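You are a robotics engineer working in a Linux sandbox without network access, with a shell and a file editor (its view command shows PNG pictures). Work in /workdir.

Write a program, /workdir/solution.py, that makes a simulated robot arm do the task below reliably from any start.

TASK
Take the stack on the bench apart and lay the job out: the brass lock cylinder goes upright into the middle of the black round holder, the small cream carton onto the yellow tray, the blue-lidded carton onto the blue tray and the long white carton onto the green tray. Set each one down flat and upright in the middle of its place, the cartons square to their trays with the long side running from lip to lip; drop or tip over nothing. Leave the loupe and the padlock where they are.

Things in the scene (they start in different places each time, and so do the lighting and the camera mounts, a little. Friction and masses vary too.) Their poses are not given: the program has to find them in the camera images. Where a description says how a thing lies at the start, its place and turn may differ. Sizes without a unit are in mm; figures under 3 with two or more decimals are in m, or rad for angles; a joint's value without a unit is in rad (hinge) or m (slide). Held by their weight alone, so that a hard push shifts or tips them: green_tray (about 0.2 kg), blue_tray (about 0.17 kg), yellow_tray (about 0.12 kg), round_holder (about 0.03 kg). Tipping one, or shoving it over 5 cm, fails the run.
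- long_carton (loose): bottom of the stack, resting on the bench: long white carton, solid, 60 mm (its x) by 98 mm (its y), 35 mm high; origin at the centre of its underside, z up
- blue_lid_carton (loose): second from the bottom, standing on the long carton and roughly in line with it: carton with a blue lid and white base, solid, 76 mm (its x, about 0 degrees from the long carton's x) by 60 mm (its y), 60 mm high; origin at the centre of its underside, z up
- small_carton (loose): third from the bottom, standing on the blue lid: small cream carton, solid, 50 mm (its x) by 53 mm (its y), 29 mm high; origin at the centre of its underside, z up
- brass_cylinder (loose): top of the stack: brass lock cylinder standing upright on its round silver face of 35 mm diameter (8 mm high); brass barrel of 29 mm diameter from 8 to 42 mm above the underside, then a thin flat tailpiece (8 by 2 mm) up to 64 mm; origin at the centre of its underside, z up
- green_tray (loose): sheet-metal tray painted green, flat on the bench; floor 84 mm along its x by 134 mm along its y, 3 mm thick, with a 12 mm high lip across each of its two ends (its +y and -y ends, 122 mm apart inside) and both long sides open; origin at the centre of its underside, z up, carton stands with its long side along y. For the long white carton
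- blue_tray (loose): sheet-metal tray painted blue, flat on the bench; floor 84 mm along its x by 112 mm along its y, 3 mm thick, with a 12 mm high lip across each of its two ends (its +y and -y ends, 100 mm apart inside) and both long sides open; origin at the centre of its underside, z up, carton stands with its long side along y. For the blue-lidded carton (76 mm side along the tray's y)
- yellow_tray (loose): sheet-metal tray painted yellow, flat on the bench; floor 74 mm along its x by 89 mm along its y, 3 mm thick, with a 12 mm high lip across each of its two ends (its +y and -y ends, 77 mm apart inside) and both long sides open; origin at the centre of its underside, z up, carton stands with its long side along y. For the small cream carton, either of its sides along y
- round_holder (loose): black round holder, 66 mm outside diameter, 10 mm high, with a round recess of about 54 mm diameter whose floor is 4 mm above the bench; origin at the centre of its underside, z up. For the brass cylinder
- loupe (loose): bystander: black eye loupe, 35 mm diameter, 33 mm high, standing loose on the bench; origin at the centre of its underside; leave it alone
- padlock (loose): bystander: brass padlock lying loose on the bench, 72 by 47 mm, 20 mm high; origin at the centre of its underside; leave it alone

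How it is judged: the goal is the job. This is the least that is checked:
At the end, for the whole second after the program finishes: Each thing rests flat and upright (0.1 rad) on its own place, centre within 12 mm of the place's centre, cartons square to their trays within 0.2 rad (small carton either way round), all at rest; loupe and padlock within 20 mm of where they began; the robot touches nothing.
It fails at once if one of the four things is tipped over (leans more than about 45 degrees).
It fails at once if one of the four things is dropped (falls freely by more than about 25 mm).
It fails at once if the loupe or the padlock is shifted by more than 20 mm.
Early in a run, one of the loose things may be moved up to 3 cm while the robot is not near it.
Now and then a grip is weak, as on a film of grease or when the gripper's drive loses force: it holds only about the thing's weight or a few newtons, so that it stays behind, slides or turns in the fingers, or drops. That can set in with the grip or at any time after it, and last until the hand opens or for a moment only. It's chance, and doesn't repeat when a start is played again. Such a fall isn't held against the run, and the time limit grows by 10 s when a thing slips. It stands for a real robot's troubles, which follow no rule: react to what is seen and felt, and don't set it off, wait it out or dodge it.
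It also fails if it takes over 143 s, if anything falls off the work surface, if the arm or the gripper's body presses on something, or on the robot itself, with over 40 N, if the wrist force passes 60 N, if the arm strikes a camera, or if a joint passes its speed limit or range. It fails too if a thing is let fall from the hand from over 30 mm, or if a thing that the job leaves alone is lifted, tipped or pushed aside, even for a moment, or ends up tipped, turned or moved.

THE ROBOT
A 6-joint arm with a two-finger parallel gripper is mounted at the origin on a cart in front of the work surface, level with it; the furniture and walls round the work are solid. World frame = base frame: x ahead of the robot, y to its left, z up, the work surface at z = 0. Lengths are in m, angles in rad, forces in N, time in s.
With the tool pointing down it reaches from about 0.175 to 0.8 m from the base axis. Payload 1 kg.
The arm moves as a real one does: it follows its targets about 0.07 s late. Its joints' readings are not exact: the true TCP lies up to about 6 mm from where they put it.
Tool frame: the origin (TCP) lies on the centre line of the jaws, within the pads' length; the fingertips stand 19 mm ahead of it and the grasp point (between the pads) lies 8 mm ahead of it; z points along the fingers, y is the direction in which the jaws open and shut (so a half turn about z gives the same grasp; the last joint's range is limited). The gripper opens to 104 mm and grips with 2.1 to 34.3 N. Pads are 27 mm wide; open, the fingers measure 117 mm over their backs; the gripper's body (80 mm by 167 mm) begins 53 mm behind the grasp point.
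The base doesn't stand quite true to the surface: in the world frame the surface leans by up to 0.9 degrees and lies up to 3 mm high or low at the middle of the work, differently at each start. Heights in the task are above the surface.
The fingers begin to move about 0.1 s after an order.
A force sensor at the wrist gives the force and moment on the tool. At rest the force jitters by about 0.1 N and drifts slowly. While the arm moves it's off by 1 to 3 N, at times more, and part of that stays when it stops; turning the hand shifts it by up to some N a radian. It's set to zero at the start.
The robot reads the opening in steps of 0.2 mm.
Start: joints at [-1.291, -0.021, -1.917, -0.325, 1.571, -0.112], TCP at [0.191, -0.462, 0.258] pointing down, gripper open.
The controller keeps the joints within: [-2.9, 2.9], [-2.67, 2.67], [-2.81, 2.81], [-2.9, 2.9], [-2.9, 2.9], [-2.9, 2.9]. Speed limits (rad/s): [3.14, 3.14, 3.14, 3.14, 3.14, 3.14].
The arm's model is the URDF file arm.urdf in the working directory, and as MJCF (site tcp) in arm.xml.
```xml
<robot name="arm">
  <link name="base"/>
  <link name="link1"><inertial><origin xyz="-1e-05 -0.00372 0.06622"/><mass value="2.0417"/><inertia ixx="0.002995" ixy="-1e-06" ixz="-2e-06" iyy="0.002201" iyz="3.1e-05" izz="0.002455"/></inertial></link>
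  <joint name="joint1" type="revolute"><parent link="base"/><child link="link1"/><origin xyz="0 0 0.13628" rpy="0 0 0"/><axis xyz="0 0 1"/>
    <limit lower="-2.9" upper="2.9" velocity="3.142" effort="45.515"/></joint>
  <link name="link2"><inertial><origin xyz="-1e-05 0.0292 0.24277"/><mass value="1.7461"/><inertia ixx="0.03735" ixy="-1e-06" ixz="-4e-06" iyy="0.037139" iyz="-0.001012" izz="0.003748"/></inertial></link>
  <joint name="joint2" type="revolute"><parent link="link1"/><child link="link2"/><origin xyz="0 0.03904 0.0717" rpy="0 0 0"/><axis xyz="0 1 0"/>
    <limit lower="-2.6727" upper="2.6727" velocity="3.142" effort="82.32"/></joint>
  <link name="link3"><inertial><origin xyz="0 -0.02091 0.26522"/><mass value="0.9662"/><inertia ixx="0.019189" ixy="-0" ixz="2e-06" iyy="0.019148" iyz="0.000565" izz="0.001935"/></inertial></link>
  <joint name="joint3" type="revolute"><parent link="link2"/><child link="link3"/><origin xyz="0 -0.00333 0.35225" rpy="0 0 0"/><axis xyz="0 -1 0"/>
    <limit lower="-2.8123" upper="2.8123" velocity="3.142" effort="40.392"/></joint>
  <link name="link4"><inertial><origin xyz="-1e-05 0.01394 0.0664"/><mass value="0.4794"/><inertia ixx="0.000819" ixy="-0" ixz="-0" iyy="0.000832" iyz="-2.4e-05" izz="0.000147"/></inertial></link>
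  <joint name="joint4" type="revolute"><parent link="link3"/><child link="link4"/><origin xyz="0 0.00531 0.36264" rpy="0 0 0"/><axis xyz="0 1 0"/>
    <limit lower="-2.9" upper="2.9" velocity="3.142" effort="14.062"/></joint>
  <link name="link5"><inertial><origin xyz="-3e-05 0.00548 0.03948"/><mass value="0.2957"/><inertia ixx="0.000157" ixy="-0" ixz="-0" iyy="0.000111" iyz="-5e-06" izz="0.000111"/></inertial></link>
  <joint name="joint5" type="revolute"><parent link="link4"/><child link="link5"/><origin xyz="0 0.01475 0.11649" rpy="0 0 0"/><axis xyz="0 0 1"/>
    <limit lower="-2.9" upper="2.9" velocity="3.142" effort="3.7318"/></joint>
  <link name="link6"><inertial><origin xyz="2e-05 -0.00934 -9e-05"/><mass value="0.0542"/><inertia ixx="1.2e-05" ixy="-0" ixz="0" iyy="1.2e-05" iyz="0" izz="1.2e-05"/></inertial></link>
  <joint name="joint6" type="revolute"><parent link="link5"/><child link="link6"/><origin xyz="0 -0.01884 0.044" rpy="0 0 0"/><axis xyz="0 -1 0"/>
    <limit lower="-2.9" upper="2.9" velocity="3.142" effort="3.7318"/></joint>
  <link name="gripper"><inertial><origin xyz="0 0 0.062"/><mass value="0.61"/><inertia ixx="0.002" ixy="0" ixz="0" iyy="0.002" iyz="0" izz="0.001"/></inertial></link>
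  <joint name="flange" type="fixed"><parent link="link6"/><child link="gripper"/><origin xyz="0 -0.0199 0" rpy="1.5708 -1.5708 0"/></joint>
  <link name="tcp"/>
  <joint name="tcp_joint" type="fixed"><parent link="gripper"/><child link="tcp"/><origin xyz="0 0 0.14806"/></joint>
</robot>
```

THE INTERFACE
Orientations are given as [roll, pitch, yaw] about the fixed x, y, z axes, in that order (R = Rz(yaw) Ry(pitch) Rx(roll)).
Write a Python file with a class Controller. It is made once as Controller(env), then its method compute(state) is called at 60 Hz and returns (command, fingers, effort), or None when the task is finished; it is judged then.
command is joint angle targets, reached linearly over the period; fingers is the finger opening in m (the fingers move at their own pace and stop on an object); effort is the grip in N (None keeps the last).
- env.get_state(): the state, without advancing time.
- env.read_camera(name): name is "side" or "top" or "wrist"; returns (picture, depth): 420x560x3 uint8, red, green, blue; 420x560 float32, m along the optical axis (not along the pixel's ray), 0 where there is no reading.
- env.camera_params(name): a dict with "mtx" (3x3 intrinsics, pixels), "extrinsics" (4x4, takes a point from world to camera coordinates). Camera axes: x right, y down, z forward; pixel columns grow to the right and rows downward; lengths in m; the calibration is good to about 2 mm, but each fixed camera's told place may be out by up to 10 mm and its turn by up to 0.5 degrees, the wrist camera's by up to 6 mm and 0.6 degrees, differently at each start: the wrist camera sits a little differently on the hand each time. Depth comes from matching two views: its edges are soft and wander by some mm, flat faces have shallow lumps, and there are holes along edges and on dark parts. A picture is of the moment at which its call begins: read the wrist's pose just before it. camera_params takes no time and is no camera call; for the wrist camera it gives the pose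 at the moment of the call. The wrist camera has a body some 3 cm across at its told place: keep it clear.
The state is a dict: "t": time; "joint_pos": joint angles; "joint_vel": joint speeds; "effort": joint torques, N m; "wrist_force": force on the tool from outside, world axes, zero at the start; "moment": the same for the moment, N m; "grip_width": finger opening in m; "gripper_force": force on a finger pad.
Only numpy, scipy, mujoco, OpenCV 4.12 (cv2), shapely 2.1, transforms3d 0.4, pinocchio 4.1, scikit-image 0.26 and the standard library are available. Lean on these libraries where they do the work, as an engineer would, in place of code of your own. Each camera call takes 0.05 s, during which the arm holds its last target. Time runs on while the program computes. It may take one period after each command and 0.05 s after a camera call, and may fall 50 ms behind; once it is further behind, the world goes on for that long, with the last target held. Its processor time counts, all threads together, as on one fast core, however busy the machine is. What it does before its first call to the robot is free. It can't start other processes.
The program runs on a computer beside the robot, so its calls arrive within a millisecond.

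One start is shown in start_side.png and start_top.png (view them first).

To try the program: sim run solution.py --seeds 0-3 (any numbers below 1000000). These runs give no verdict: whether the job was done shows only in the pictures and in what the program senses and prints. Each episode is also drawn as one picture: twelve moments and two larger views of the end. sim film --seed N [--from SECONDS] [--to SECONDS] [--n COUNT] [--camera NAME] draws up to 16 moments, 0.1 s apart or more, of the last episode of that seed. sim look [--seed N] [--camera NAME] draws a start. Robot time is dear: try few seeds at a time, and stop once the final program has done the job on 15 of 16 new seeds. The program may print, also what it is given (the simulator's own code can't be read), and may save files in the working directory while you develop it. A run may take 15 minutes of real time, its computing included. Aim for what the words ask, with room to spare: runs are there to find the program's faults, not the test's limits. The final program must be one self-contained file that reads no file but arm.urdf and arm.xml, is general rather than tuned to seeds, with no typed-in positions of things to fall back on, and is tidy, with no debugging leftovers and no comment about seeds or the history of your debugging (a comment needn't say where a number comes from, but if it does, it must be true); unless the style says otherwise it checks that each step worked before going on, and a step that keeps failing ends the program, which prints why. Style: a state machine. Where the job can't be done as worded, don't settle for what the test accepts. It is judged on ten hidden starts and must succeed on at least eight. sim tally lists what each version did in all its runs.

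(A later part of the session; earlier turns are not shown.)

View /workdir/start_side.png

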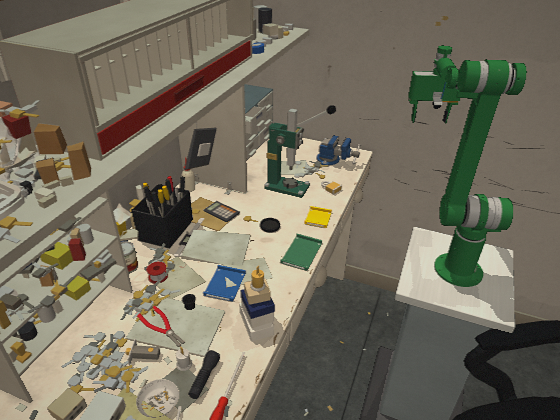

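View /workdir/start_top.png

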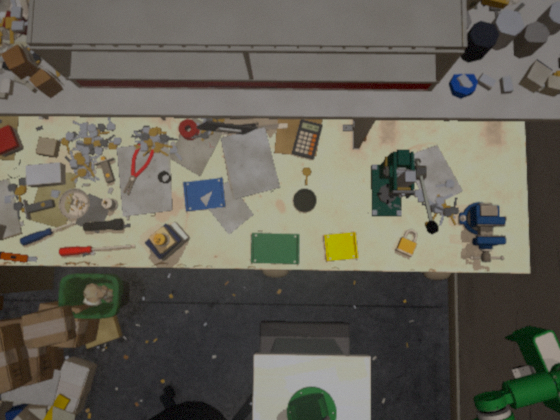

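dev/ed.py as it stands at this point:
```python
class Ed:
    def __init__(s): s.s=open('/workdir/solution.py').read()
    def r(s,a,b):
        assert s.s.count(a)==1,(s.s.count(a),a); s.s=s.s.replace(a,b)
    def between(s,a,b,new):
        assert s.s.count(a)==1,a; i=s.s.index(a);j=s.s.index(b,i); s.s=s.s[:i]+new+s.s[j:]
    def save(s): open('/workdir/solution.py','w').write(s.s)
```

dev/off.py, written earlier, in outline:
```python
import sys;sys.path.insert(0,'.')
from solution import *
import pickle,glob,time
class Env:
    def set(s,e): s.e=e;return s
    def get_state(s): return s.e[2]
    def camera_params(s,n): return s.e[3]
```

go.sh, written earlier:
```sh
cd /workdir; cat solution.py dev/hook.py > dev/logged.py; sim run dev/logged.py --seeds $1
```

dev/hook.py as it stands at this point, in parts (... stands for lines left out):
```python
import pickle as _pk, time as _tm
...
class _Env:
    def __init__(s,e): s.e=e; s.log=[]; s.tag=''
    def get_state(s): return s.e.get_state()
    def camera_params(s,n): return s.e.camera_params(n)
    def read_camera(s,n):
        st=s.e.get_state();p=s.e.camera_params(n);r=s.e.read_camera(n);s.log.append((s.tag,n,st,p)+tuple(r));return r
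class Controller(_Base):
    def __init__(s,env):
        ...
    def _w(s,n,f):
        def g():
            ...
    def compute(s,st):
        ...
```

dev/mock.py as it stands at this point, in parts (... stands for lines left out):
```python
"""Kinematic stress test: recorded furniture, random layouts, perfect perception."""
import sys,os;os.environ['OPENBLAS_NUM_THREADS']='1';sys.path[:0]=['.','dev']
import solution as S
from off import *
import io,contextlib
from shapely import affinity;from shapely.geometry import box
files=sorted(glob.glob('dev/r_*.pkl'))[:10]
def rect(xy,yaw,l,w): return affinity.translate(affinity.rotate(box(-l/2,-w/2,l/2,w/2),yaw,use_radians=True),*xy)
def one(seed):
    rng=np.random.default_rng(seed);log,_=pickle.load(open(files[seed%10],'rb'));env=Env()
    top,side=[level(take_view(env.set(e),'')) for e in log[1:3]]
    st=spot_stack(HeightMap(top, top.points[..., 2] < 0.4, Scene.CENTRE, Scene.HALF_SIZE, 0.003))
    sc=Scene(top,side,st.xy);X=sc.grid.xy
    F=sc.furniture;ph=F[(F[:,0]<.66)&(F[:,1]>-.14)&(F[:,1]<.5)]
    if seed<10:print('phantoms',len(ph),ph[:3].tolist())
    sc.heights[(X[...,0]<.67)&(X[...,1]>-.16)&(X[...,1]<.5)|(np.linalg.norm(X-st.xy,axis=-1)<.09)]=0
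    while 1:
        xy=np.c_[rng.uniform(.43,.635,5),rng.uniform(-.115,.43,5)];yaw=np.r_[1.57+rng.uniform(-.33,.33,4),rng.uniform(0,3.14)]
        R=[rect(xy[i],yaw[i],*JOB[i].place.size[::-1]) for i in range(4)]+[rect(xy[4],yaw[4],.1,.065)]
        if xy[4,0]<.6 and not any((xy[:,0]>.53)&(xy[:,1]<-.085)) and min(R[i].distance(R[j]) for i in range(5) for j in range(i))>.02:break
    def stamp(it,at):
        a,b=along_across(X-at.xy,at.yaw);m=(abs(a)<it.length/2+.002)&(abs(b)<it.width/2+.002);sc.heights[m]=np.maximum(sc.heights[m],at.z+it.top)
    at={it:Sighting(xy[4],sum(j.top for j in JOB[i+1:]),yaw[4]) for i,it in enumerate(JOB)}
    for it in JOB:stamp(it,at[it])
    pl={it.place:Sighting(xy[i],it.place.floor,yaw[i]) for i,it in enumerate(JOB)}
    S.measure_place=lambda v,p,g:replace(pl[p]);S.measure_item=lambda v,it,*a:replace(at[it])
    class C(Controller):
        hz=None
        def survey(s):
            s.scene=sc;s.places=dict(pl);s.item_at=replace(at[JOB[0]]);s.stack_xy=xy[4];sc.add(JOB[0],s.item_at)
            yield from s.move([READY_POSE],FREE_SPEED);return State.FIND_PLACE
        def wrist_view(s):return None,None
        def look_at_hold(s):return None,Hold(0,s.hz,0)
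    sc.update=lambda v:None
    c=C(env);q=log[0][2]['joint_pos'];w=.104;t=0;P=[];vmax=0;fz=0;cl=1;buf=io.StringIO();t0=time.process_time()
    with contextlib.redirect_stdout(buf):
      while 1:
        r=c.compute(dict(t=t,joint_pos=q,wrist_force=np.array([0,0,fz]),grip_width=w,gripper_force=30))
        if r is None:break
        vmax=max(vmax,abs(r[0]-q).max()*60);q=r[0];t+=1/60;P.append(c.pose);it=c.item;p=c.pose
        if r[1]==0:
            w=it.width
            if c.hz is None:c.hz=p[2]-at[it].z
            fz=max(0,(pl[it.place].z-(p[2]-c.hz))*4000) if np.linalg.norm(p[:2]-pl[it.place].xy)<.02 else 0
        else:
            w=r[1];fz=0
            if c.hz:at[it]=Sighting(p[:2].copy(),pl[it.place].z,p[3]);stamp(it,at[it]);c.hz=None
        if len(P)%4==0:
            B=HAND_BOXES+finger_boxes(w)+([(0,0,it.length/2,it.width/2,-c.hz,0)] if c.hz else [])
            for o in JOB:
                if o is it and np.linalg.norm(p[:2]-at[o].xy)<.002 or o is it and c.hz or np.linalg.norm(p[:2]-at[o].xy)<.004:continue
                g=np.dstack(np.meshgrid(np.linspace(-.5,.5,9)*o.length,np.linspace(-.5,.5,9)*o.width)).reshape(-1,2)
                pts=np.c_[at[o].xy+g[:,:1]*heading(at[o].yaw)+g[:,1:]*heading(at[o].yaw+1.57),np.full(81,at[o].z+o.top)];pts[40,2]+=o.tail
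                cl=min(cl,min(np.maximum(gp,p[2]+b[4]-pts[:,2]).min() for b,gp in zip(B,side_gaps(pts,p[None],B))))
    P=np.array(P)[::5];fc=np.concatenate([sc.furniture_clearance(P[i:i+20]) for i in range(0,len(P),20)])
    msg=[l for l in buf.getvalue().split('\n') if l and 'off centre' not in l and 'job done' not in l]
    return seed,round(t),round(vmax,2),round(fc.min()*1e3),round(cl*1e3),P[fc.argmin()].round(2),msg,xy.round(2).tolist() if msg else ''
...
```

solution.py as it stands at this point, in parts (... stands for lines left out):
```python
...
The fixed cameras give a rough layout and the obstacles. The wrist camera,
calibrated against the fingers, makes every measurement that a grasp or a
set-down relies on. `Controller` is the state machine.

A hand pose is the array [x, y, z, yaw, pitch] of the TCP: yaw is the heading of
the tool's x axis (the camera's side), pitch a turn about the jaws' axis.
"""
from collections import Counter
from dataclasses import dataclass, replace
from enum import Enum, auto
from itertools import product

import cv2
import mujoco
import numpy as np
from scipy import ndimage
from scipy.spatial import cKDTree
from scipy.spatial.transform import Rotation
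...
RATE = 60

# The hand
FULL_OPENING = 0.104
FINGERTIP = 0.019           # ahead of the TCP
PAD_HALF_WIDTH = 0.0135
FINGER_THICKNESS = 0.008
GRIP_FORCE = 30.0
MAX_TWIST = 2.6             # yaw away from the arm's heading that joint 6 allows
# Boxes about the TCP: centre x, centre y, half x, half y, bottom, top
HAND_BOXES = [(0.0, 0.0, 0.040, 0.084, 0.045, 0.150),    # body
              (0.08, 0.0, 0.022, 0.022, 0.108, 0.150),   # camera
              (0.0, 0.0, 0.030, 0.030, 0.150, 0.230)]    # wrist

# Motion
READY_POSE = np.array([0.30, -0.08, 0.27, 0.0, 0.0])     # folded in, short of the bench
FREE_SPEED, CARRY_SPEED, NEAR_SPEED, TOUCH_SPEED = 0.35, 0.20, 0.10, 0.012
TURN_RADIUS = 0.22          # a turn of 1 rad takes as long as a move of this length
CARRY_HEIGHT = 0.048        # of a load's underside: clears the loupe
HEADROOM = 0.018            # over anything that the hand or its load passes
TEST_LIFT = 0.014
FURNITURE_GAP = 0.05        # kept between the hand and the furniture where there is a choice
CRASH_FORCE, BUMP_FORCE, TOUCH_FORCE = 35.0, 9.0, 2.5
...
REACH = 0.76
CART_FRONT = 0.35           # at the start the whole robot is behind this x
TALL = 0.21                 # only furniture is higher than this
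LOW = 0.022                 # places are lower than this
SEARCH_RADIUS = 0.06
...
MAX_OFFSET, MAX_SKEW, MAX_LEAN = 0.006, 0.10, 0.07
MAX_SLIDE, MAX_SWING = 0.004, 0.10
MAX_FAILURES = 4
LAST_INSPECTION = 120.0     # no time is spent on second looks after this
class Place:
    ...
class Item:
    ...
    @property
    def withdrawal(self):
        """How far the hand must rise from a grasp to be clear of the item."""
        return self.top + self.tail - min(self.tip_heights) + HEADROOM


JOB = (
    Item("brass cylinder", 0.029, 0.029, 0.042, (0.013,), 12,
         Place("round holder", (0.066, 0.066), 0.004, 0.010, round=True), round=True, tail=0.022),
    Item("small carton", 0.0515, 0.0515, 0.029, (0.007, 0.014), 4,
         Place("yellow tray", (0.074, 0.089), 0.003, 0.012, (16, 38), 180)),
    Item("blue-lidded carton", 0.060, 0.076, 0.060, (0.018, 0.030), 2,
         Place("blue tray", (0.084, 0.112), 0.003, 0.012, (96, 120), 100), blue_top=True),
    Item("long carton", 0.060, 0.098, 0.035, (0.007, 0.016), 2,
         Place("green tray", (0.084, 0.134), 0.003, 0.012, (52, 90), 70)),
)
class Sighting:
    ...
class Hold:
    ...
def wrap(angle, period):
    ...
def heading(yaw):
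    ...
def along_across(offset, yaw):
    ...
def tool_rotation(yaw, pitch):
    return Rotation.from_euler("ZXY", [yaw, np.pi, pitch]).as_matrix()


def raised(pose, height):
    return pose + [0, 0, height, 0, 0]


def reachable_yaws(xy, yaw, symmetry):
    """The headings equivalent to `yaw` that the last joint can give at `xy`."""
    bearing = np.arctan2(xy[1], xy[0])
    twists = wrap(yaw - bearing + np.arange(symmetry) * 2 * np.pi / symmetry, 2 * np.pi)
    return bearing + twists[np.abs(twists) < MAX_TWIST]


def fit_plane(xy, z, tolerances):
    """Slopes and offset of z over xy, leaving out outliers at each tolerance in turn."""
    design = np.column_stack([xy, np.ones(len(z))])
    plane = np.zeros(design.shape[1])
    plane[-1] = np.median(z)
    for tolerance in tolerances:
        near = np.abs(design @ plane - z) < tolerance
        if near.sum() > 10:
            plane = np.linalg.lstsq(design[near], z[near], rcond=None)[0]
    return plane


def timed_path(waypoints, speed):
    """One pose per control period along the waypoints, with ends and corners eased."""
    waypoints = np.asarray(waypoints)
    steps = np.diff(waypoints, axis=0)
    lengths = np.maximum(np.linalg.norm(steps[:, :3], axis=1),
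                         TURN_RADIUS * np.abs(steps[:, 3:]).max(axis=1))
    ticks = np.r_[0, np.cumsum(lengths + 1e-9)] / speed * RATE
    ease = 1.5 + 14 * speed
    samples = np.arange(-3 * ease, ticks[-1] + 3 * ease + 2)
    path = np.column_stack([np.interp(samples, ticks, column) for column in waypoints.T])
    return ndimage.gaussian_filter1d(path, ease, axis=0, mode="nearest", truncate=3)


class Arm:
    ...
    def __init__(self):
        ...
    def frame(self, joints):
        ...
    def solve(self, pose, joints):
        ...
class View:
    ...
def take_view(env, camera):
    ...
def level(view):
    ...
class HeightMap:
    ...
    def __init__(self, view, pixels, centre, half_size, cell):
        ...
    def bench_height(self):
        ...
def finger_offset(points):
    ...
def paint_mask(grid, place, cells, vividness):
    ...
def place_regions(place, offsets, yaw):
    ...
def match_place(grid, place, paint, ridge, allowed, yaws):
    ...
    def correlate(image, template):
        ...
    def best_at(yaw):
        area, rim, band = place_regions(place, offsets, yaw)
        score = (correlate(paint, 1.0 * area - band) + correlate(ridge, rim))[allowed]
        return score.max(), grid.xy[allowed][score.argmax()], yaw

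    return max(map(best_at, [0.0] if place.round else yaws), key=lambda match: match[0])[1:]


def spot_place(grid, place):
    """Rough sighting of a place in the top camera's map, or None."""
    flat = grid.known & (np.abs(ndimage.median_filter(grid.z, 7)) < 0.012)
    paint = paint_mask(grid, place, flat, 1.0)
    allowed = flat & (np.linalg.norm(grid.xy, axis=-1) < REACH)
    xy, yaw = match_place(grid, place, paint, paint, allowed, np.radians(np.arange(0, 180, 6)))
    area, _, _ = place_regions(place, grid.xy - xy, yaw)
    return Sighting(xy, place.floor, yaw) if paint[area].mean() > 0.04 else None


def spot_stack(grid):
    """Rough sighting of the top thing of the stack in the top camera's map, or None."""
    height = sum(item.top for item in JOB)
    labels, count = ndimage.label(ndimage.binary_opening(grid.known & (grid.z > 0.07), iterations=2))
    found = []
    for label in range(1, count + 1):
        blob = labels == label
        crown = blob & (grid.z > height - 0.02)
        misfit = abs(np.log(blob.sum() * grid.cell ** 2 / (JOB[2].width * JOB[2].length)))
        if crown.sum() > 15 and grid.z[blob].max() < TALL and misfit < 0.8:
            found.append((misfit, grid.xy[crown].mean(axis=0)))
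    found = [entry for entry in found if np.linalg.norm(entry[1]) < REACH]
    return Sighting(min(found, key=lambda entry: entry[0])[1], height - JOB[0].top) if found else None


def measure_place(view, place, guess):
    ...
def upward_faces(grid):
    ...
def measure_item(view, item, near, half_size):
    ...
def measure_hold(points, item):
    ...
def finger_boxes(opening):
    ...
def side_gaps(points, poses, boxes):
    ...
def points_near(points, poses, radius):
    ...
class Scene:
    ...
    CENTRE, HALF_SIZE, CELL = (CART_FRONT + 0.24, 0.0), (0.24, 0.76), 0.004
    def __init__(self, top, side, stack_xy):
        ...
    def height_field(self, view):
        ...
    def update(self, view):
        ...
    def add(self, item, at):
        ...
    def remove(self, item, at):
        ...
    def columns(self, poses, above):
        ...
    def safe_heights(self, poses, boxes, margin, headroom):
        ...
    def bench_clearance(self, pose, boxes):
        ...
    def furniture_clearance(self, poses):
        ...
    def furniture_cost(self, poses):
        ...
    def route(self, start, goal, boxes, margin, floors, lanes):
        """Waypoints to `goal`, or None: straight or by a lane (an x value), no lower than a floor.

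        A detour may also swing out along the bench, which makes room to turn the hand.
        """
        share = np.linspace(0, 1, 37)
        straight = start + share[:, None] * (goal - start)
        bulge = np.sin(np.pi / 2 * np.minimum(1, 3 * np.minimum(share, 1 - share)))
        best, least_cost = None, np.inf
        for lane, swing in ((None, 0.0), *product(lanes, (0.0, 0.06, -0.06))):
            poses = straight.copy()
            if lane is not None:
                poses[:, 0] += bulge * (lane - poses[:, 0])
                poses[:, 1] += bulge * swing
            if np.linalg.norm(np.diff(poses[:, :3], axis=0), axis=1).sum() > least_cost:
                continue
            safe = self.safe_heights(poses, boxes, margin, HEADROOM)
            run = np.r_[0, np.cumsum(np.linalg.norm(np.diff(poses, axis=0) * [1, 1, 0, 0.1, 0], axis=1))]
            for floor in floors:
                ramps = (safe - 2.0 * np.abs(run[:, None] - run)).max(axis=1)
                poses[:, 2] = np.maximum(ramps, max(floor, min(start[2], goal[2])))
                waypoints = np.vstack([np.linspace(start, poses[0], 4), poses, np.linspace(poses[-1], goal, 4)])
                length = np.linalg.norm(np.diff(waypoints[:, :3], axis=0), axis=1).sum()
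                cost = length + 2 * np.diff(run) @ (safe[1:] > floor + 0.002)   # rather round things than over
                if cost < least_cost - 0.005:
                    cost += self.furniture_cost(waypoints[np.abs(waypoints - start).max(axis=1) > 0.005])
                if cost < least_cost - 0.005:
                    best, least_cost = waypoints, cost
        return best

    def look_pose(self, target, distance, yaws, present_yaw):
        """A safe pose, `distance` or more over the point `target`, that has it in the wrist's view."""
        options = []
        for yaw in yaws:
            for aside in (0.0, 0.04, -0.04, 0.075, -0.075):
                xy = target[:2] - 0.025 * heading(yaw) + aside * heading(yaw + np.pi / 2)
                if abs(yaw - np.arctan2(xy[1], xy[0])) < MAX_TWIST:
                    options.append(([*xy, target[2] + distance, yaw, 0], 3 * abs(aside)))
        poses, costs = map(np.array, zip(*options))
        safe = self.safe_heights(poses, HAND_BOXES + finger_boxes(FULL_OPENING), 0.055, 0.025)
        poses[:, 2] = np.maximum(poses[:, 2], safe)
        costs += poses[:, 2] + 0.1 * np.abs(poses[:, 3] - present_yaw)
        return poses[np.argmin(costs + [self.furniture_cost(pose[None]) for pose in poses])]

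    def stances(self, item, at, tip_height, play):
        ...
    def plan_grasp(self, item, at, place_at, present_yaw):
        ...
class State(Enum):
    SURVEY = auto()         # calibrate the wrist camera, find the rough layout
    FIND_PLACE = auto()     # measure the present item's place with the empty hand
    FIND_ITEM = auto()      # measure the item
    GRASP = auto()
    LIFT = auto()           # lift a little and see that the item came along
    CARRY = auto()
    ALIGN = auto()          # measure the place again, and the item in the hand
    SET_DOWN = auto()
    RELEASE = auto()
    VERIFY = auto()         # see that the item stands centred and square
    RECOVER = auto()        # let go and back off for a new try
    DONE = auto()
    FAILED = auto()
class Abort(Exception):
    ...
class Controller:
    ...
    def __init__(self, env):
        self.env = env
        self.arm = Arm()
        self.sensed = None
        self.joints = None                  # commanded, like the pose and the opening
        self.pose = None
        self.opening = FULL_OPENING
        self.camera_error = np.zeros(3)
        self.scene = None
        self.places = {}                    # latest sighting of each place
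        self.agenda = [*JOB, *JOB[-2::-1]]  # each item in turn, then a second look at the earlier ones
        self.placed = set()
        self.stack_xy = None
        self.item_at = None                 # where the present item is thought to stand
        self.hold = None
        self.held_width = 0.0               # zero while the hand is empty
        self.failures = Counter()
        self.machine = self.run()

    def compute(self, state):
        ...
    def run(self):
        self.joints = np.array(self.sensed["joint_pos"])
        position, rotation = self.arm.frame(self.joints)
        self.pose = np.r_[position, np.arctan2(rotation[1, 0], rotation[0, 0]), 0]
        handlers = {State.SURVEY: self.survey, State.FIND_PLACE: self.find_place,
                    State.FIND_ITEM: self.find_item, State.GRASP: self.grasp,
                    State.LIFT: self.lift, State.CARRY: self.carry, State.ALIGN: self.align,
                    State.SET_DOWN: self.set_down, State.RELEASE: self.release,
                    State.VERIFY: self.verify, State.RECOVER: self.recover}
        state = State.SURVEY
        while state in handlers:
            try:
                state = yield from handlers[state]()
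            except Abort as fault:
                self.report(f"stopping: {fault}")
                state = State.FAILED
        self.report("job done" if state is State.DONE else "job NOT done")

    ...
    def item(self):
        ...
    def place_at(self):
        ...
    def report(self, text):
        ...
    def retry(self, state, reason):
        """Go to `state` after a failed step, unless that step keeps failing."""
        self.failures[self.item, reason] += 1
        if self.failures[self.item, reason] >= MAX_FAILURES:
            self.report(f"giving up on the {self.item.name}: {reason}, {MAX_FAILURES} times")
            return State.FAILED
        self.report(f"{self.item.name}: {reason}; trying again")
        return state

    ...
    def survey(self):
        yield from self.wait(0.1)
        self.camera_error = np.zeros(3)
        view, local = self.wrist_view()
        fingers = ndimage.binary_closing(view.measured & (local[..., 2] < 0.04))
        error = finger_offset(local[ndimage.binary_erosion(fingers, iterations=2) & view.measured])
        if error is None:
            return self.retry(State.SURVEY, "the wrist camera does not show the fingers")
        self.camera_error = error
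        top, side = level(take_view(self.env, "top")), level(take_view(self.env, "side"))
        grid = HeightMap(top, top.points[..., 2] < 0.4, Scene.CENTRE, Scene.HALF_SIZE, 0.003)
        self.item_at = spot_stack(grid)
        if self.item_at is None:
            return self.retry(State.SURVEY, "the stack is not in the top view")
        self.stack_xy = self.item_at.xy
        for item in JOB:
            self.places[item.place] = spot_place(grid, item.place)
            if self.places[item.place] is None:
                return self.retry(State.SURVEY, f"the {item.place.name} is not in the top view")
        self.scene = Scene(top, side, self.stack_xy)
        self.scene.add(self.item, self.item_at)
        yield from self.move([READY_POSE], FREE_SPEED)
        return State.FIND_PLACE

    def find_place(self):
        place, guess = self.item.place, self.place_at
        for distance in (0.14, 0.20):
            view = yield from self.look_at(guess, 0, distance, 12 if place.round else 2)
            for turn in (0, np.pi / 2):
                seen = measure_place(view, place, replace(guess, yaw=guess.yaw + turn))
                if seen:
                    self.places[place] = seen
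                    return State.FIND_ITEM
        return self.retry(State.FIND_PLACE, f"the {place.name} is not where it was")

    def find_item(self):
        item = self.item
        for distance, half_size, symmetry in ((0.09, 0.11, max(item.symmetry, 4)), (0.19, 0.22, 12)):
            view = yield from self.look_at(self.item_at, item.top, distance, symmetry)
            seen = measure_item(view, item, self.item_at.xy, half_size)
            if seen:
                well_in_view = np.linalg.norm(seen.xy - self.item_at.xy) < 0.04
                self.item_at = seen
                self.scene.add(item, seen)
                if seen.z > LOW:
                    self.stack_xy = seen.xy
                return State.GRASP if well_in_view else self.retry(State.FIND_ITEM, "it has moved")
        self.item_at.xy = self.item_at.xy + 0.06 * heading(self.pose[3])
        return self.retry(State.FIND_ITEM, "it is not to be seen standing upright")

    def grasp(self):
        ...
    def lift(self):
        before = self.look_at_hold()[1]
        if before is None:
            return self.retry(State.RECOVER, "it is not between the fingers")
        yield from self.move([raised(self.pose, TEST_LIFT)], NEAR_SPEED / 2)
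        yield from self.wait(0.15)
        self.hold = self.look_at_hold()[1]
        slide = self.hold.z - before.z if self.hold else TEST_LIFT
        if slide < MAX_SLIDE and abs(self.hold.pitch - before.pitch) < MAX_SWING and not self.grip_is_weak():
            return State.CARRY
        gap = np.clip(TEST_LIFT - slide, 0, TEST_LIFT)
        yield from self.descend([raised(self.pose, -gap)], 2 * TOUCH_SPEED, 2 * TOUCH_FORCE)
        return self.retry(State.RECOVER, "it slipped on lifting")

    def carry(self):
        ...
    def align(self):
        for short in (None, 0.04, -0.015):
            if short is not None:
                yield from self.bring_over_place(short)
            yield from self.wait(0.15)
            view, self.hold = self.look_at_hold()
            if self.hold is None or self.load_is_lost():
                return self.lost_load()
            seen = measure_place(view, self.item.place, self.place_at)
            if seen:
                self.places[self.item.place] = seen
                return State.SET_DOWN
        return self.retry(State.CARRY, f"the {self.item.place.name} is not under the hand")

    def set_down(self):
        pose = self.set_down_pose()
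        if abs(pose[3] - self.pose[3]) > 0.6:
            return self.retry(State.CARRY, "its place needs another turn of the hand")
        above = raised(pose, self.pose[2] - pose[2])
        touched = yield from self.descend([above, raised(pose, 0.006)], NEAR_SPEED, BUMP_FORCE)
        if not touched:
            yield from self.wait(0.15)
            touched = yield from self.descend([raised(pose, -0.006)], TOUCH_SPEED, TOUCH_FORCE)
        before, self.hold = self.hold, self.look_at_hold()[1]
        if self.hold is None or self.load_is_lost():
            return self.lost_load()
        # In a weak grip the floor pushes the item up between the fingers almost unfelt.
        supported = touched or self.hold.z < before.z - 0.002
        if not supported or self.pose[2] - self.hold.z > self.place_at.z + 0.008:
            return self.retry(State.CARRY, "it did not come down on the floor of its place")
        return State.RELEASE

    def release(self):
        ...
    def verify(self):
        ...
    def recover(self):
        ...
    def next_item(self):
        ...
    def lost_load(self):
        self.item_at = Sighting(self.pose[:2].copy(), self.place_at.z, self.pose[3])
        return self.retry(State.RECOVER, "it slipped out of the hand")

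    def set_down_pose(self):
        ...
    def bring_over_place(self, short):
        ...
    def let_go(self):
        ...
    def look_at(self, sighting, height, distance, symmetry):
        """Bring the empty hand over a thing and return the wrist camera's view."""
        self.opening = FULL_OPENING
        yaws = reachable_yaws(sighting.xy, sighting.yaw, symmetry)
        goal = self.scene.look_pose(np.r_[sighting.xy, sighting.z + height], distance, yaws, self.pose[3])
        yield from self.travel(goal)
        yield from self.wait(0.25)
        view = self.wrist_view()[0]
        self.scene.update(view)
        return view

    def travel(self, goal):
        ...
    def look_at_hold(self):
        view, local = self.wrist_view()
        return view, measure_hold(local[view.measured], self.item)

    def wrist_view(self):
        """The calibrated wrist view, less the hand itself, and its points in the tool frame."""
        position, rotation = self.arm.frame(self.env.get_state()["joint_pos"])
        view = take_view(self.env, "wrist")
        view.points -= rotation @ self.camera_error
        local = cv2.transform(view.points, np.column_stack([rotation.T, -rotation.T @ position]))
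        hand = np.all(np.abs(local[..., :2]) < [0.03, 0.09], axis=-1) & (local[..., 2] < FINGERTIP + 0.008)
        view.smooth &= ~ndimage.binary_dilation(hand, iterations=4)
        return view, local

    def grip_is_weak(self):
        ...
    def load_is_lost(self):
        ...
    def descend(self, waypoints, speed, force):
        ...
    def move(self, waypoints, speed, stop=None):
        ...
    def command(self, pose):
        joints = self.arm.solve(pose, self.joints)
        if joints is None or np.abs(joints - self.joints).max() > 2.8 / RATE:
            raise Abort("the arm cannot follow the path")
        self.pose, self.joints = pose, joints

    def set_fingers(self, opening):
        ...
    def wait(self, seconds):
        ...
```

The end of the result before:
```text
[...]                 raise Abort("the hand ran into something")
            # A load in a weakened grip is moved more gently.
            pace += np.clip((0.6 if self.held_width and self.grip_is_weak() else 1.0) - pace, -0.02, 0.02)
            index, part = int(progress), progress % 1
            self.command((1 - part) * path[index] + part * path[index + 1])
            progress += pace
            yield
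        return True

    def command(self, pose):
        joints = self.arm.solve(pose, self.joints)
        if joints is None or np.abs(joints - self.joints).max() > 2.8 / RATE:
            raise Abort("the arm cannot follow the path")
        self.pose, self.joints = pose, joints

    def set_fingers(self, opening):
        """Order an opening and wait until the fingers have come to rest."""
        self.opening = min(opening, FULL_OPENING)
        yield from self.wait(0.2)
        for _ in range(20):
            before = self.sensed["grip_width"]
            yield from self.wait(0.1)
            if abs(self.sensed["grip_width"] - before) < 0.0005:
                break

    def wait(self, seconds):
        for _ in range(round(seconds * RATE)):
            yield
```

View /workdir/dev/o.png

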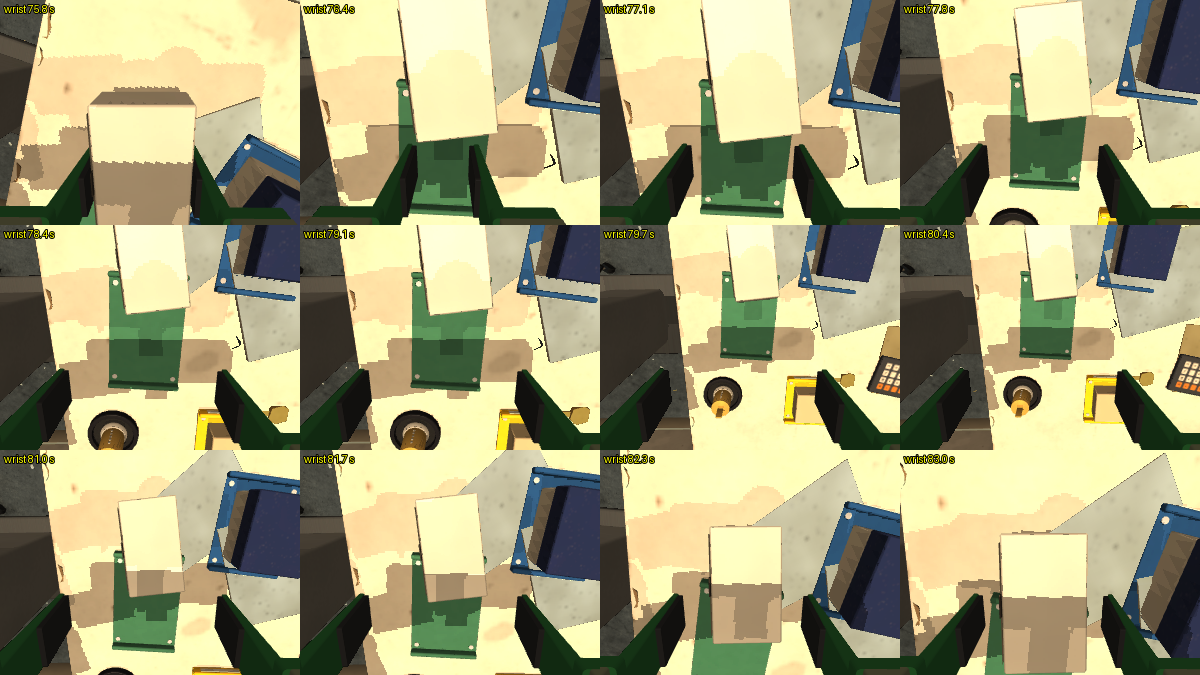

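```bash
cd /workdir/dev; python3 - <<'E'
from ed import Ed
e=Ed()
e.r("import Counter\n","import Counter, deque\n")
e.r("""        self.opening = FULL_OPENING
        self.camera_error""","""        self.opening = FULL_OPENING
        self.trail = deque(maxlen=RATE // 4)    # recent poses: the jaws take a while to show a loss
        self.other_side = False             # the next look is to be from a new direction
        self.camera_error""")
e.r("""        self.pose, self.joints = pose, joints
""","""        self.pose, self.joints = pose, joints
        self.trail.append(pose)
""")
e.r("Sighting(self.pose[:2].copy(), self.place_at.z","Sighting(self.trail[0][:2], self.place_at.z")
e.r("""        self.item_at.xy = self.item_at.xy + 0.06 * heading(self.pose[3])
""","")
e.r("""trying again")
""","""trying again")
        self.other_side = state in (State.FIND_PLACE, State.FIND_ITEM, State.VERIFY)
""")
e.r("""        goal = self.scene.look_pose(""","""        new = np.abs(yaws - self.pose[3]) > 1.4
        if self.other_side and new.any():
            yaws = yaws[new]
        self.other_side = False
        goal = self.scene.look_pose(""")
e.r("""                if abs(yaw - np.arctan2(xy[1], xy[0])) < MAX_TWIST:""","""                if aside == 0 or abs(yaw - np.arctan2(xy[1], xy[0])) < MAX_TWIST:""")
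e.between("        self.hold = self.look_at_hold()[1]\n        slide","        yield from self.descend([raised(self.pose, -gap)]",'''        self.hold = self.look_at_hold()[1]
        slide = self.hold.z - before.z if self.hold else 0.0
        steady = self.hold and slide < MAX_SLIDE and abs(self.hold.pitch - before.pitch) < MAX_SWING
        if steady and not self.grip_is_weak():
            return State.CARRY
        gap = np.clip(TEST_LIFT - slide + 0.001, 0, TEST_LIFT)
''')
e.r('"it slipped on lifting")','"the grip is weak" if steady else "it slipped on lifting")')
e.r("""            view, self.hold = self.look_at_hold()
            if self.hold is None or self.load_is_lost():
                return self.lost_load()
""","""            view, hold = self.look_at_hold()
            if self.load_is_lost():
                return self.lost_load()
            if hold and hold.z - self.hold.z > 0.002:
                self.report(f"{self.item.name}: slid {(hold.z - self.hold.z) * 1000:.0f} mm in the fingers")
            self.hold = hold or self.hold
""")
e.r("""self.hold, self.look_at_hold()[1]
        if self.hold is None or self.load_is_lost():""","""self.hold, self.look_at_hold()[1] or self.hold
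        if self.load_is_lost():""")
e.r("measure_hold(local[view.measured], self.item)","measure_hold(local.reshape(-1, 3), self.item)")
e.r("""        view.smooth &= ~ndimage.binary_dilation(hand""","""        view.smooth &= ~ndimage.binary_dilation(hand""")
e.save()
E
cd ..; sed -i 's/s.log.append((s.tag,n,st,p)+tuple(r))/s.log.append((s.tag,n,st,p)+tuple(r));s.log=s.log[:3]+s.log[3:][-24:]/' dev/hook.py
mkdir -p dev/looks; time (for s in $(seq 20 69); do f=$(sim look --seed $s --camera top | awk '{print $2}'); mv $f dev/looks/$s.png; done)
cat > dev/l.py <<'E'
import cv2,numpy as np
R=[]
for s in range(20,70):
    im=cv2.imread(f'dev/looks/{s}.png');c=im[140:280,115:425];h,sa,v=cv2.split(cv2.cvtColor(c[:,:248],cv2.COLOR_BGR2HSV))
    R.append((s,((h>=16)&(h<=38)&(sa>180)).sum(),((h>=96)&(h<=112)&(sa>100)&(v>60)).sum(),((h>=52)&(h<=90)&(sa>70)&(v>60)).sum(),np.median(v),-np.median(sa),c))
rows=[]
for k in range(1,6):
    w=sorted(R,key=lambda r:r[k])[:3];print([(r[0],r[k]) for r in w])
    rows.append(np.hstack([cv2.putText(cv2.resize(r[6],None,fx=2,fy=2),str(r[0]),(5,25),0,1,(0,0,255),2) for r in w]))
cv2.imwrite('dev/o.png',np.vstack(rows))
E
python3 dev/l.py
```

View /workdir/dev/o.png

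```text
[(60, np.int64(64)), (49, np.int64(219)), (50, np.int64(349))]
[(44, np.int64(382)), (68, np.int64(646)), (63, np.int64(652))]
[(29, np.int64(0)), (59, np.int64(465)), (45, np.int64(468))]
[(67, np.float64(151.0)), (49, np.float64(152.0)), (60, np.float64(152.0))]
[(23, np.float64(-82.0)), (48, np.float64(-80.0)), (29, np.float64(-75.0))]

real	2m21.683s
user	0m1.808s
sys	0m0.535s
```

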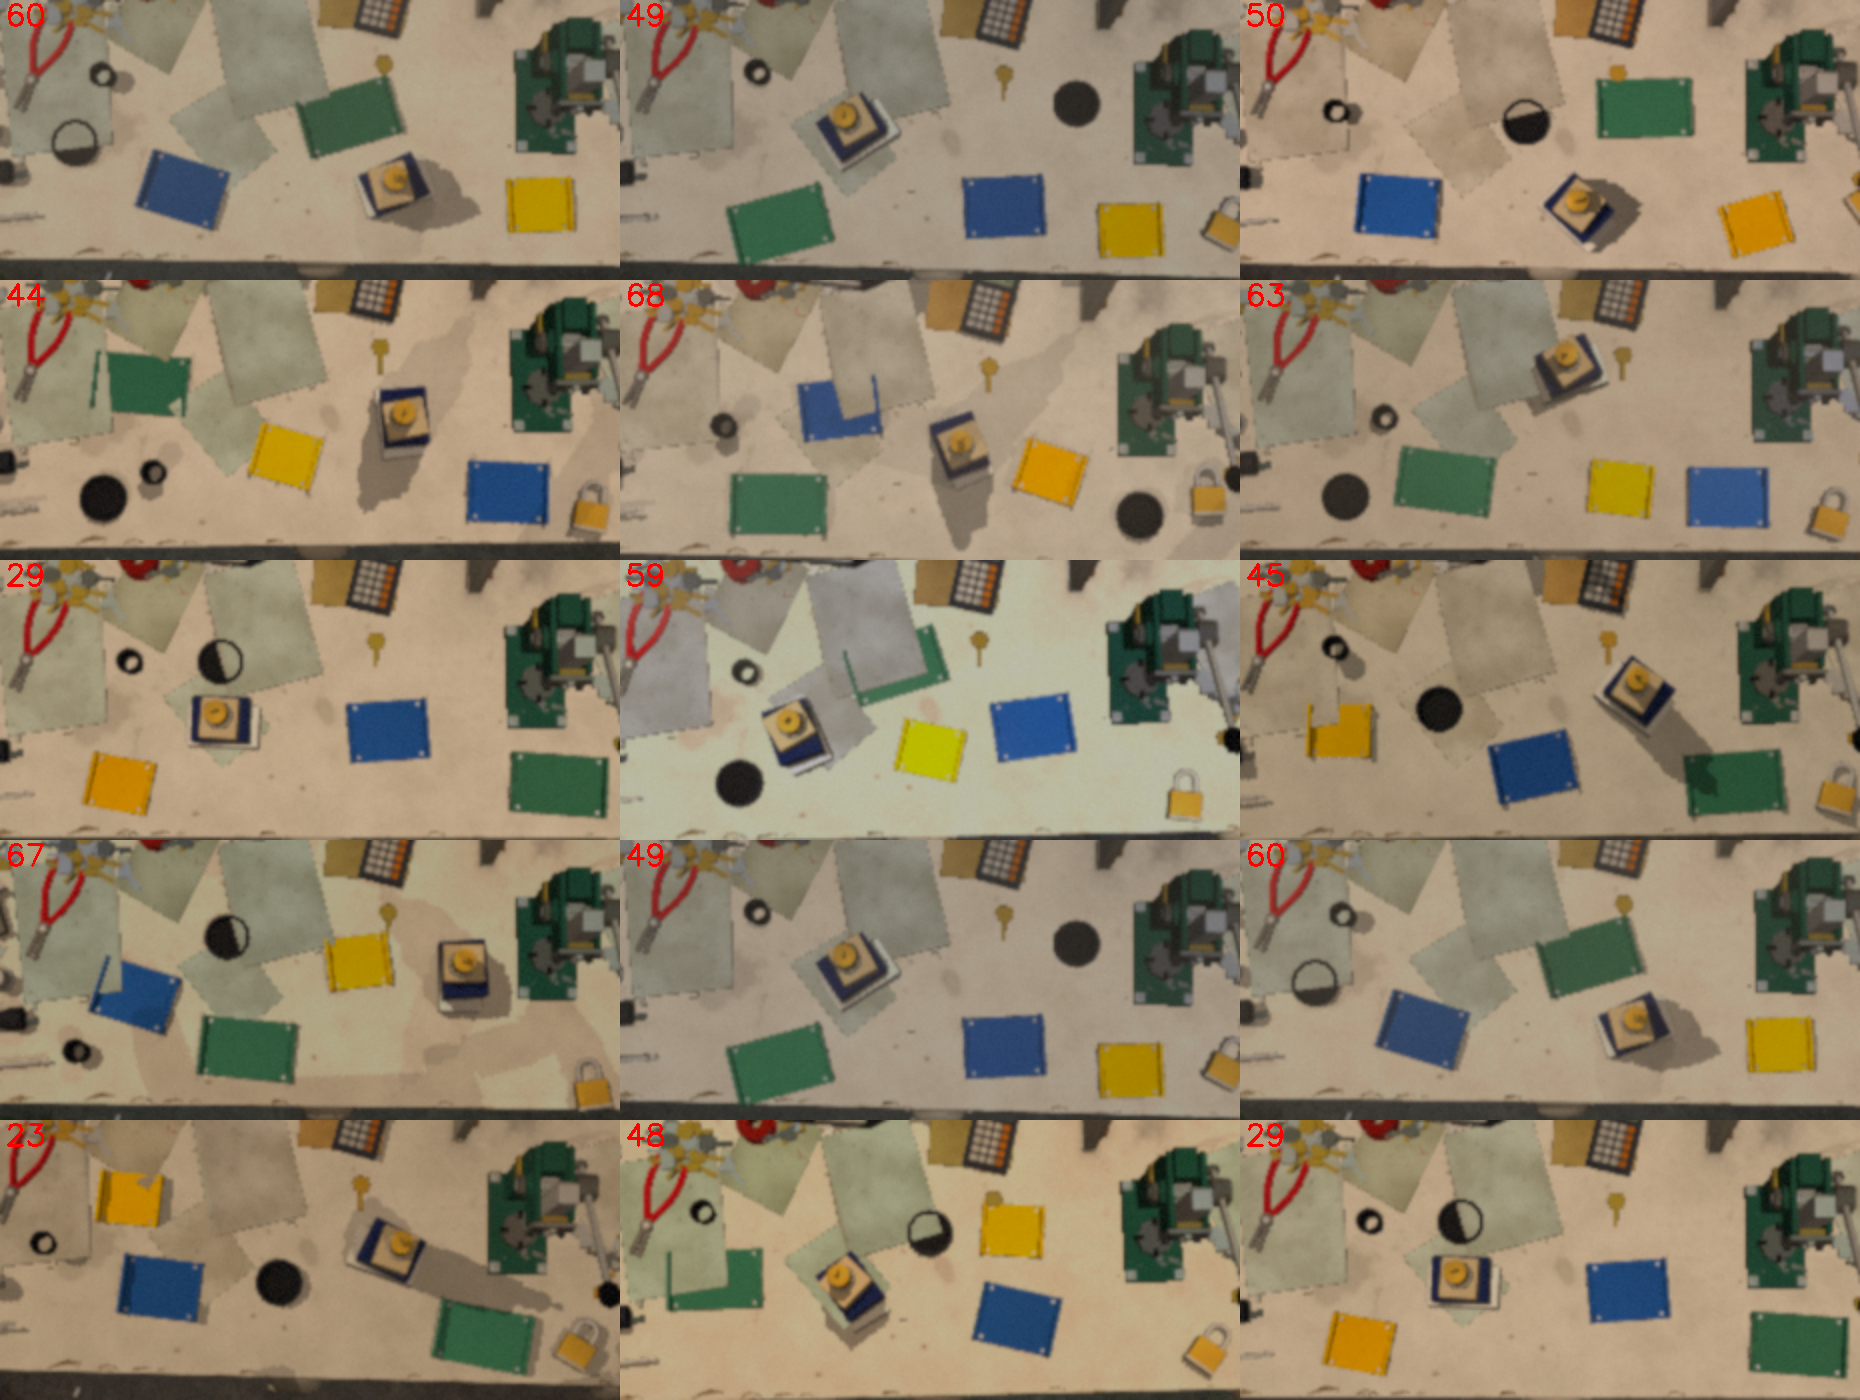

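```bash
cd /workdir/dev; python3 - <<'E'
from ed import Ed
e=Ed()
e.between("def spot_place(","def spot_stack",'''def spot_place(grid, place):
    """Rough sightings of what may be the place in the top camera's map, likeliest first."""
    flat = grid.known & (np.abs(ndimage.median_filter(grid.z, 7)) < 0.013)
    paint = rim_evidence = paint_mask(grid, place, flat, 1.0)
    if place.round:
        # Paper may hide all but the rim, which then shows only as a faint dark line.
        value = grid.rgb.max(axis=-1).astype(float)
        rim_evidence = paint + 12 * flat * ndimage.black_tophat(value, 5) / np.percentile(value[flat], 85)
    allowed = flat & (np.linalg.norm(grid.xy, axis=-1) < REACH)
    candidates = []
    for _ in range(3):
        xy, yaw = match_place(grid, place, paint, rim_evidence, allowed, np.radians(np.arange(0, 180, 10)))
        allowed &= np.linalg.norm(grid.xy - xy, axis=-1) > SEARCH_RADIUS
        if np.any(rim_evidence[place_regions(place, grid.xy - xy, yaw)[0]]):
            candidates.append(Sighting(xy, place.floor, yaw))
    return candidates


''')
e.r("""        self.agenda = [""","""        self.runners_up = {}                # where else each place may be
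        self.agenda = [""")
e.between("            self.places[item.place] = spot_place","        self.scene = Scene(",'''            candidates = spot_place(grid, item.place)
            if not candidates:
                return self.retry(State.SURVEY, f"the {item.place.name} is not in the top view")
            self.places[item.place], *self.runners_up[item.place] = candidates
''')
e.r("""        return self.retry(State.FIND_PLACE, f"the {place.name} is not where it was")""","""        self.places[place], *self.runners_up[place] = *self.runners_up[place], guess
        return self.retry(State.FIND_PLACE, f"the {place.name} is not where it seemed to be")""")
e.r("MAX_TWIST = 2.6             # yaw away from the arm's heading that joint 6 allows","""WRIST_OFFSET = 0.056        # of the TCP to the left of the plane in which the arm folds
TWIST_LIMIT = 2.84          # of joint 6 along a path
MAX_TWIST = 2.75            # of joint 6 at a goal""")
e.between("def reachable_yaws","def fit_plane",'''def arm_heading(xy):
    """The angle of joint 1, which is also the yaw with joint 6 at zero, for a TCP at `xy`."""
    return np.arctan2(xy[..., 1], xy[..., 0]) - np.arcsin(WRIST_OFFSET / np.linalg.norm(xy, axis=-1))


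def reachable_yaws(xy, yaw, symmetry):
    """The headings equivalent to `yaw` that the last joint can give at `xy`."""
    twists = wrap(yaw - arm_heading(xy) + np.arange(symmetry) * 2 * np.pi / symmetry, 2 * np.pi)
    return arm_heading(xy) + twists[np.abs(twists) < MAX_TWIST]


''')
e.r("abs(yaw - np.arctan2(xy[1], xy[0]))","abs(yaw - arm_heading(xy))")
e.r("""            if np.linalg.norm(np.diff(poses[:, :3], axis=0), axis=1).sum() > least_cost:
""","""            twist = np.abs(poses[:, 3] - arm_heading(poses[:, :2])).max()
            if twist > TWIST_LIMIT or path_length(poses) > least_cost:
""")
e.r("""                length = np.linalg.norm(np.diff(waypoints[:, :3], axis=0), axis=1).sum()
                cost = length + 2 * np.diff(run) @ (safe[1:] > floor + 0.002)   # rather round things than over
""","""                over_things = np.diff(run) @ (safe[1:] > floor + 0.002)
                cost = path_length(waypoints) + 2 * over_things
""")
e.r("def timed_path(",'''def path_length(poses):
    return np.linalg.norm(np.diff(poses[:, :3], axis=0), axis=1).sum()


def timed_path(''')
e.r("(0.013,), 12,","(0.013,), 24,")
e.save()
E
cd ..; cat > dev/l2.py <<'E'
import sys;sys.path[:0]=['.','dev']
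from off import *
log,_=pickle.load(open(sorted(glob.glob('dev/r_*.pkl'))[0],'rb'));e=log[1];ref=cv2.cvtColor(e[4],cv2.COLOR_RGB2GRAY)
sf=cv2.SIFT_create(contrastThreshold=.015);m=np.zeros_like(ref);m[125:275]=255;k0,d0=sf.detectAndCompute(ref,m)
K=e[3]['mtx'];C=np.linalg.inv(e[3]['extrinsics']);R=[]
for s in range(20,70):
    im=cv2.imread(f'dev/looks/{s}.png');k,d=sf.detectAndCompute(cv2.cvtColor(im,cv2.COLOR_BGR2GRAY),m)
    M=[a for a,b in cv2.BFMatcher().knnMatch(d,d0,2) if a.distance<.8*b.distance]
    H,_=cv2.estimateAffinePartial2D(np.float32([k[a.queryIdx].pt for a in M]),np.float32([k0[a.trainIdx].pt for a in M]))
    w=cv2.warpAffine(im,H,(560,420));h,sa,v=cv2.split(cv2.cvtColor(w,cv2.COLOR_BGR2HSV))
    navy=((h>111)&(h<135)&(sa>60)&(v<100)&(v>35)).astype('f4');navy[:140]=0;navy[270:]=0;navy[:,:125]=0;navy[:,400:]=0
    b=cv2.GaussianBlur(navy,(0,0),12);y,x=np.unravel_index(b.argmax(),b.shape)
    r=C[:3,:3]@np.linalg.inv(K)@[x,y,1];p=C[:3,3]+r*(.09-C[2,3])/r[2];R.append((round(p[0],3),round(p[1],3),s))
print(np.array(sorted(R)[-14:]))
for f in sorted(glob.glob('dev/r_*.pkl')):
    log,_=pickle.load(open(f,'rb'));top=level(take_view(Env().set(log[1]),''));g=HeightMap(top, top.points[..., 2] < 0.4, Scene.CENTRE, Scene.HALF_SIZE, 0.003)
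    t=time.time();print(f,[spot_place(g,i.place)[0].xy for i in JOB],round(time.time()-t,1),[l.split('array')[1][:18] for l in open(f[:-3]+'txt') if 'find_place' in l][:1])
E
python3 dev/l2.py; sed -i 's/xy\[4,0\]<.6 and/xy[4,0]<.625 and/;s/r\[3\]<9/r[3]<4/' dev/mock.py; python3 dev/mock.py 120 | grep -v phantom; sh dev/go.sh 60;sh dev/go.sh 63;sh dev/go.sh 67
```

```text
[[ 0.55   0.198 30.   ]
 [ 0.553 -0.027 45.   ]
 [ 0.554  0.019 23.   ]
 [ 0.558 -0.027 27.   ]
 [ 0.567  0.011 44.   ]
 [ 0.573  0.045 43.   ]
 [ 0.58   0.307 24.   ]
 [ 0.581  0.203 55.   ]
 [ 0.584  0.237 52.   ]
 [ 0.588  0.291 32.   ]
 [ 1.097  0.82  25.   ]
 [ 1.097  0.82  34.   ]
 [ 1.097  0.82  35.   ]
 [ 1.097  0.82  54.   ]]
dev/r_216078762.pkl [array([0.7205, 0.0395]), array([ 0.4265, -0.0715]), array([0.5285, 0.4265]), array([0.5105, 0.0845])] 1.8 ['([0.618, 0.297]), ']
dev/r_216085742.pkl [array([0.7355, 0.0275]), array([0.5705, 0.3155]), array([ 0.6065, -0.0535]), array([0.5855, 0.1355])] 1.7 ['([0.498, 0.017]), ']
dev/r_216337680.pkl [array([0.7205, 0.0275]), array([0.4415, 0.1685]), array([0.6005, 0.0755]), array([0.5375, 0.3095])] 1.6 ['([0.476, 0.442]), ']
dev/r_216339995.pkl [array([0.7265, 0.0245]), array([0.5525, 0.3575]), array([0.4445, 0.0665]), array([ 0.4325, -0.1045])] 1.6 ['([0.634, 0.074]), ']
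dev/r_216343685.pkl [array([0.7295, 0.0185]), array([0.5945, 0.2765]), array([0.4685, 0.3635]), array([0.4535, 0.2045])] 1.7 ['([ 0.552, -0.051])']
dev/r_216351330.pkl [array([0.7295, 0.0245]), array([0.6035, 0.0545]), array([0.6245, 0.3185]), array([ 0.4595, -0.1045])] 1.8 ['([0.482, 0.153]), ']
dev/r_216407030.pkl [array([0.7265, 0.0215]), array([ 0.5885, -0.0235]), array([0.6155, 0.2195]), array([0.4745, 0.1205])] 1.9 ['([ 0.452, -0.002])']
dev/r_216434345.pkl [array([0.5735, 0.4475]), array([0.5855, 0.2765]), array([ 0.5915, -0.0025]), array([ 0.4625, -0.0805])] 1.9 ['([0.563, 0.447]), ']
dev/r_216434454.pkl [array([0.7205, 0.0275]), array([0.4565, 0.3305]), array([0.6155, 0.3365]), array([ 0.5675, -0.0115])] 1.8 ['([ 0.48 , -0.011])']
dev/r_216440520.pkl [array([0.7295, 0.0305]), array([0.4805, 0.4445]), array([0.4535, 0.1925]), array([0.6185, 0.3395])] 1.8 ['([ 0.449, -0.034])']
9 64 1.98 3 16 [0.62 0.25 0.13 1.11 0.  ] [] 
16 68 2.2 2 15 [ 0.52 -0.1   0.18  0.96  0.  ] [] 
17 61 1.99 3 4 [0.62 0.26 0.16 0.57 0.  ] [] 
20 31 1.68 8 16 [0.61 0.2  0.22 2.83 0.  ] ['[  22.6 s] small carton: there is no room for the hand; trying again', '[  25.5 s] small carton: there is no room for the hand; trying again', '[  28.4 s] small carton: there is no room for the hand; trying again', '[  31.3 s] giving up on the small carton: there is no room for the hand, 4 times', '[  31.3 s] job NOT done'] [[0.59, -0.05], [0.59, 0.38], [0.47, -0.1], [0.44, 0.43], [0.61, 0.2]]
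29 28 1.67 1 16 [0.62 0.19 0.16 2.81 0.  ] ['[  19.9 s] small carton: there is no room for the hand; trying again', '[  22.2 s] small carton: there is no room for the hand; trying again', '[  25.1 s] small carton: there is no room for the hand; trying again', '[  28.0 s] giving up on the small carton: there is no room for the hand, 4 times', '[  28.0 s] job NOT done'] [[0.47, -0.04], [0.44, 0.36], [0.61, 0.04], [0.5, 0.09], [0.62, 0.19]]
62 65 1.87 1 16 [0.59 0.25 0.16 0.04 0.  ] [] 
72 58 1.66 19 8 [0.62 0.19 0.1  0.39 0.  ] [] 
83 47 1.58 38 16 [0.58 0.31 0.12 0.24 0.  ] ['[  46.7 s] stopping: there is no free way to the green tray', '[  46.7 s] job NOT done'] [[0.6, 0.32], [0.5, 0.41], [0.5, 0.26], [0.52, -0.11], [0.49, 0.1]]
100 28 1.67 2 16 [ 0.6   0.17  0.22 -2.48  0.  ] ['[  20.2 s] small carton: there is no room for the hand; trying again', '[  22.4 s] small carton: there is no room for the hand; trying again', '[  25.2 s] small carton: there is no room for the hand; trying again', '[  28.1 s] giving up on the small carton: there is no room for the hand, 4 times', '[  28.1 s] job NOT done'] [[0.55, 0.32], [0.45, 0.42], [0.61, 0.04], [0.45, -0.1], [0.6, 0.17]]
[[28.     1.24   1.     4.   ]
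 [56.     1.589  6.9   13.   ]
 [61.     1.82  21.5   16.   ]
 [70.     2.26  47.    17.   ]]
seed 60: ran (74.18 s, 5.58 s of it while the program computed)
  peaks (forces smoothed over 0.04 s; joint_speed as a share of its limit): {'wrist_N': 4.01, 'joint_speed': 0.51}
  printed:
    [  20.6 s] brass cylinder on the round holder: 1.7 mm off centre, 0.00 rad off square, leaning 0.03 rad
    [  38.1 s] small carton on the yellow tray: 0.7 mm off centre, 0.04 rad off square, leaning 0.02 rad
    [  52.4 s] blue-lidded carton on the blue tray: 2.5 mm off centre, 0.00 rad off square, leaning 0.02 rad
    [  65.1 s] long carton on the green tray: 1.3 mm off centre, 0.00 rad off square, leaning 0.01 rad
    [  67.1 s] blue-lidded carton on the blue tray: 2.7 mm off centre, 0.01 rad off square, leaning 0.02 rad
    [  69.6 s] small carton on the yellow tray: 1.1 mm off centre, 0.04 rad off square, leaning 0.02 rad
    [  72.6 s] brass cylinder on the round holder: 2.7 mm off centre, 0.00 rad off square, leaning 0.02 rad
    [  72.6 s] job done
    /workdir/dev/r_218165336
seed 60 drawn, picture: /workdir/pics/film_15_60.png
1 run
seed 63: ran (56.69 s, 4.47 s of it while the program computed)
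  peaks (forces smoothed over 0.04 s; joint_speed as a share of its limit): {'wrist_N': 3.62, 'joint_speed': 0.71}
  printed:
    [   8.3 s] brass cylinder: the round holder is not where it seemed to be; trying again
    [  27.6 s] brass cylinder on the round holder: 0.4 mm off centre, 0.00 rad off square, leaning 0.03 rad
    [  42.7 s] small carton on the yellow tray: 1.3 mm off centre, 0.02 rad off square, leaning 0.02 rad
    [  46.7 s] blue-lidded carton: there is no room for the hand; trying again
    [  49.1 s] blue-lidded carton: there is no room for the hand; trying again
    [  52.2 s] blue-lidded carton: there is no room for the hand; trying again
    [  55.2 s] giving up on the blue-lidded carton: there is no room for the hand, 4 times
    [  55.2 s] job NOT done
    /workdir/dev/r_218232093
seed 63 drawn, picture: /workdir/pics/film_16_63.png
1 run
seed 67: ran (78.24 s, 6.62 s of it while the program computed)
  peaks (forces smoothed over 0.04 s; joint_speed as a share of its limit): {'wrist_N': 4.27, 'joint_speed': 0.4}
  printed:
    [  21.6 s] brass cylinder on the round holder: 2.0 mm off centre, 0.00 rad off square, leaning 0.02 rad
    [  34.2 s] small carton on the yellow tray: 0.8 mm off centre, 0.00 rad off square, leaning 0.01 rad
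    [  49.8 s] blue-lidded carton on the blue tray: 2.3 mm off centre, 0.00 rad off square, leaning 0.01 rad
    [  57.8 s] long carton: the grip is weak; trying again
    [  70.7 s] long carton on the green tray: 1.4 mm off centre, 0.00 rad off square, leaning 0.01 rad
    [  72.4 s] blue-lidded carton on the blue tray: 1.8 mm off centre, 0.01 rad off square, leaning 0.01 rad
    [  74.7 s] small carton on the yellow tray: 0.9 mm off centre, 0.00 rad off square, leaning 0.01 rad
    [  76.7 s] brass cylinder on the round holder: 3.1 mm off centre, 0.00 rad off square, leaning 0.01 rad
    [  76.7 s] job done
    /workdir/dev/r_218348588
seed 67 drawn, picture: /workdir/pics/film_17_67.png
1 run
```

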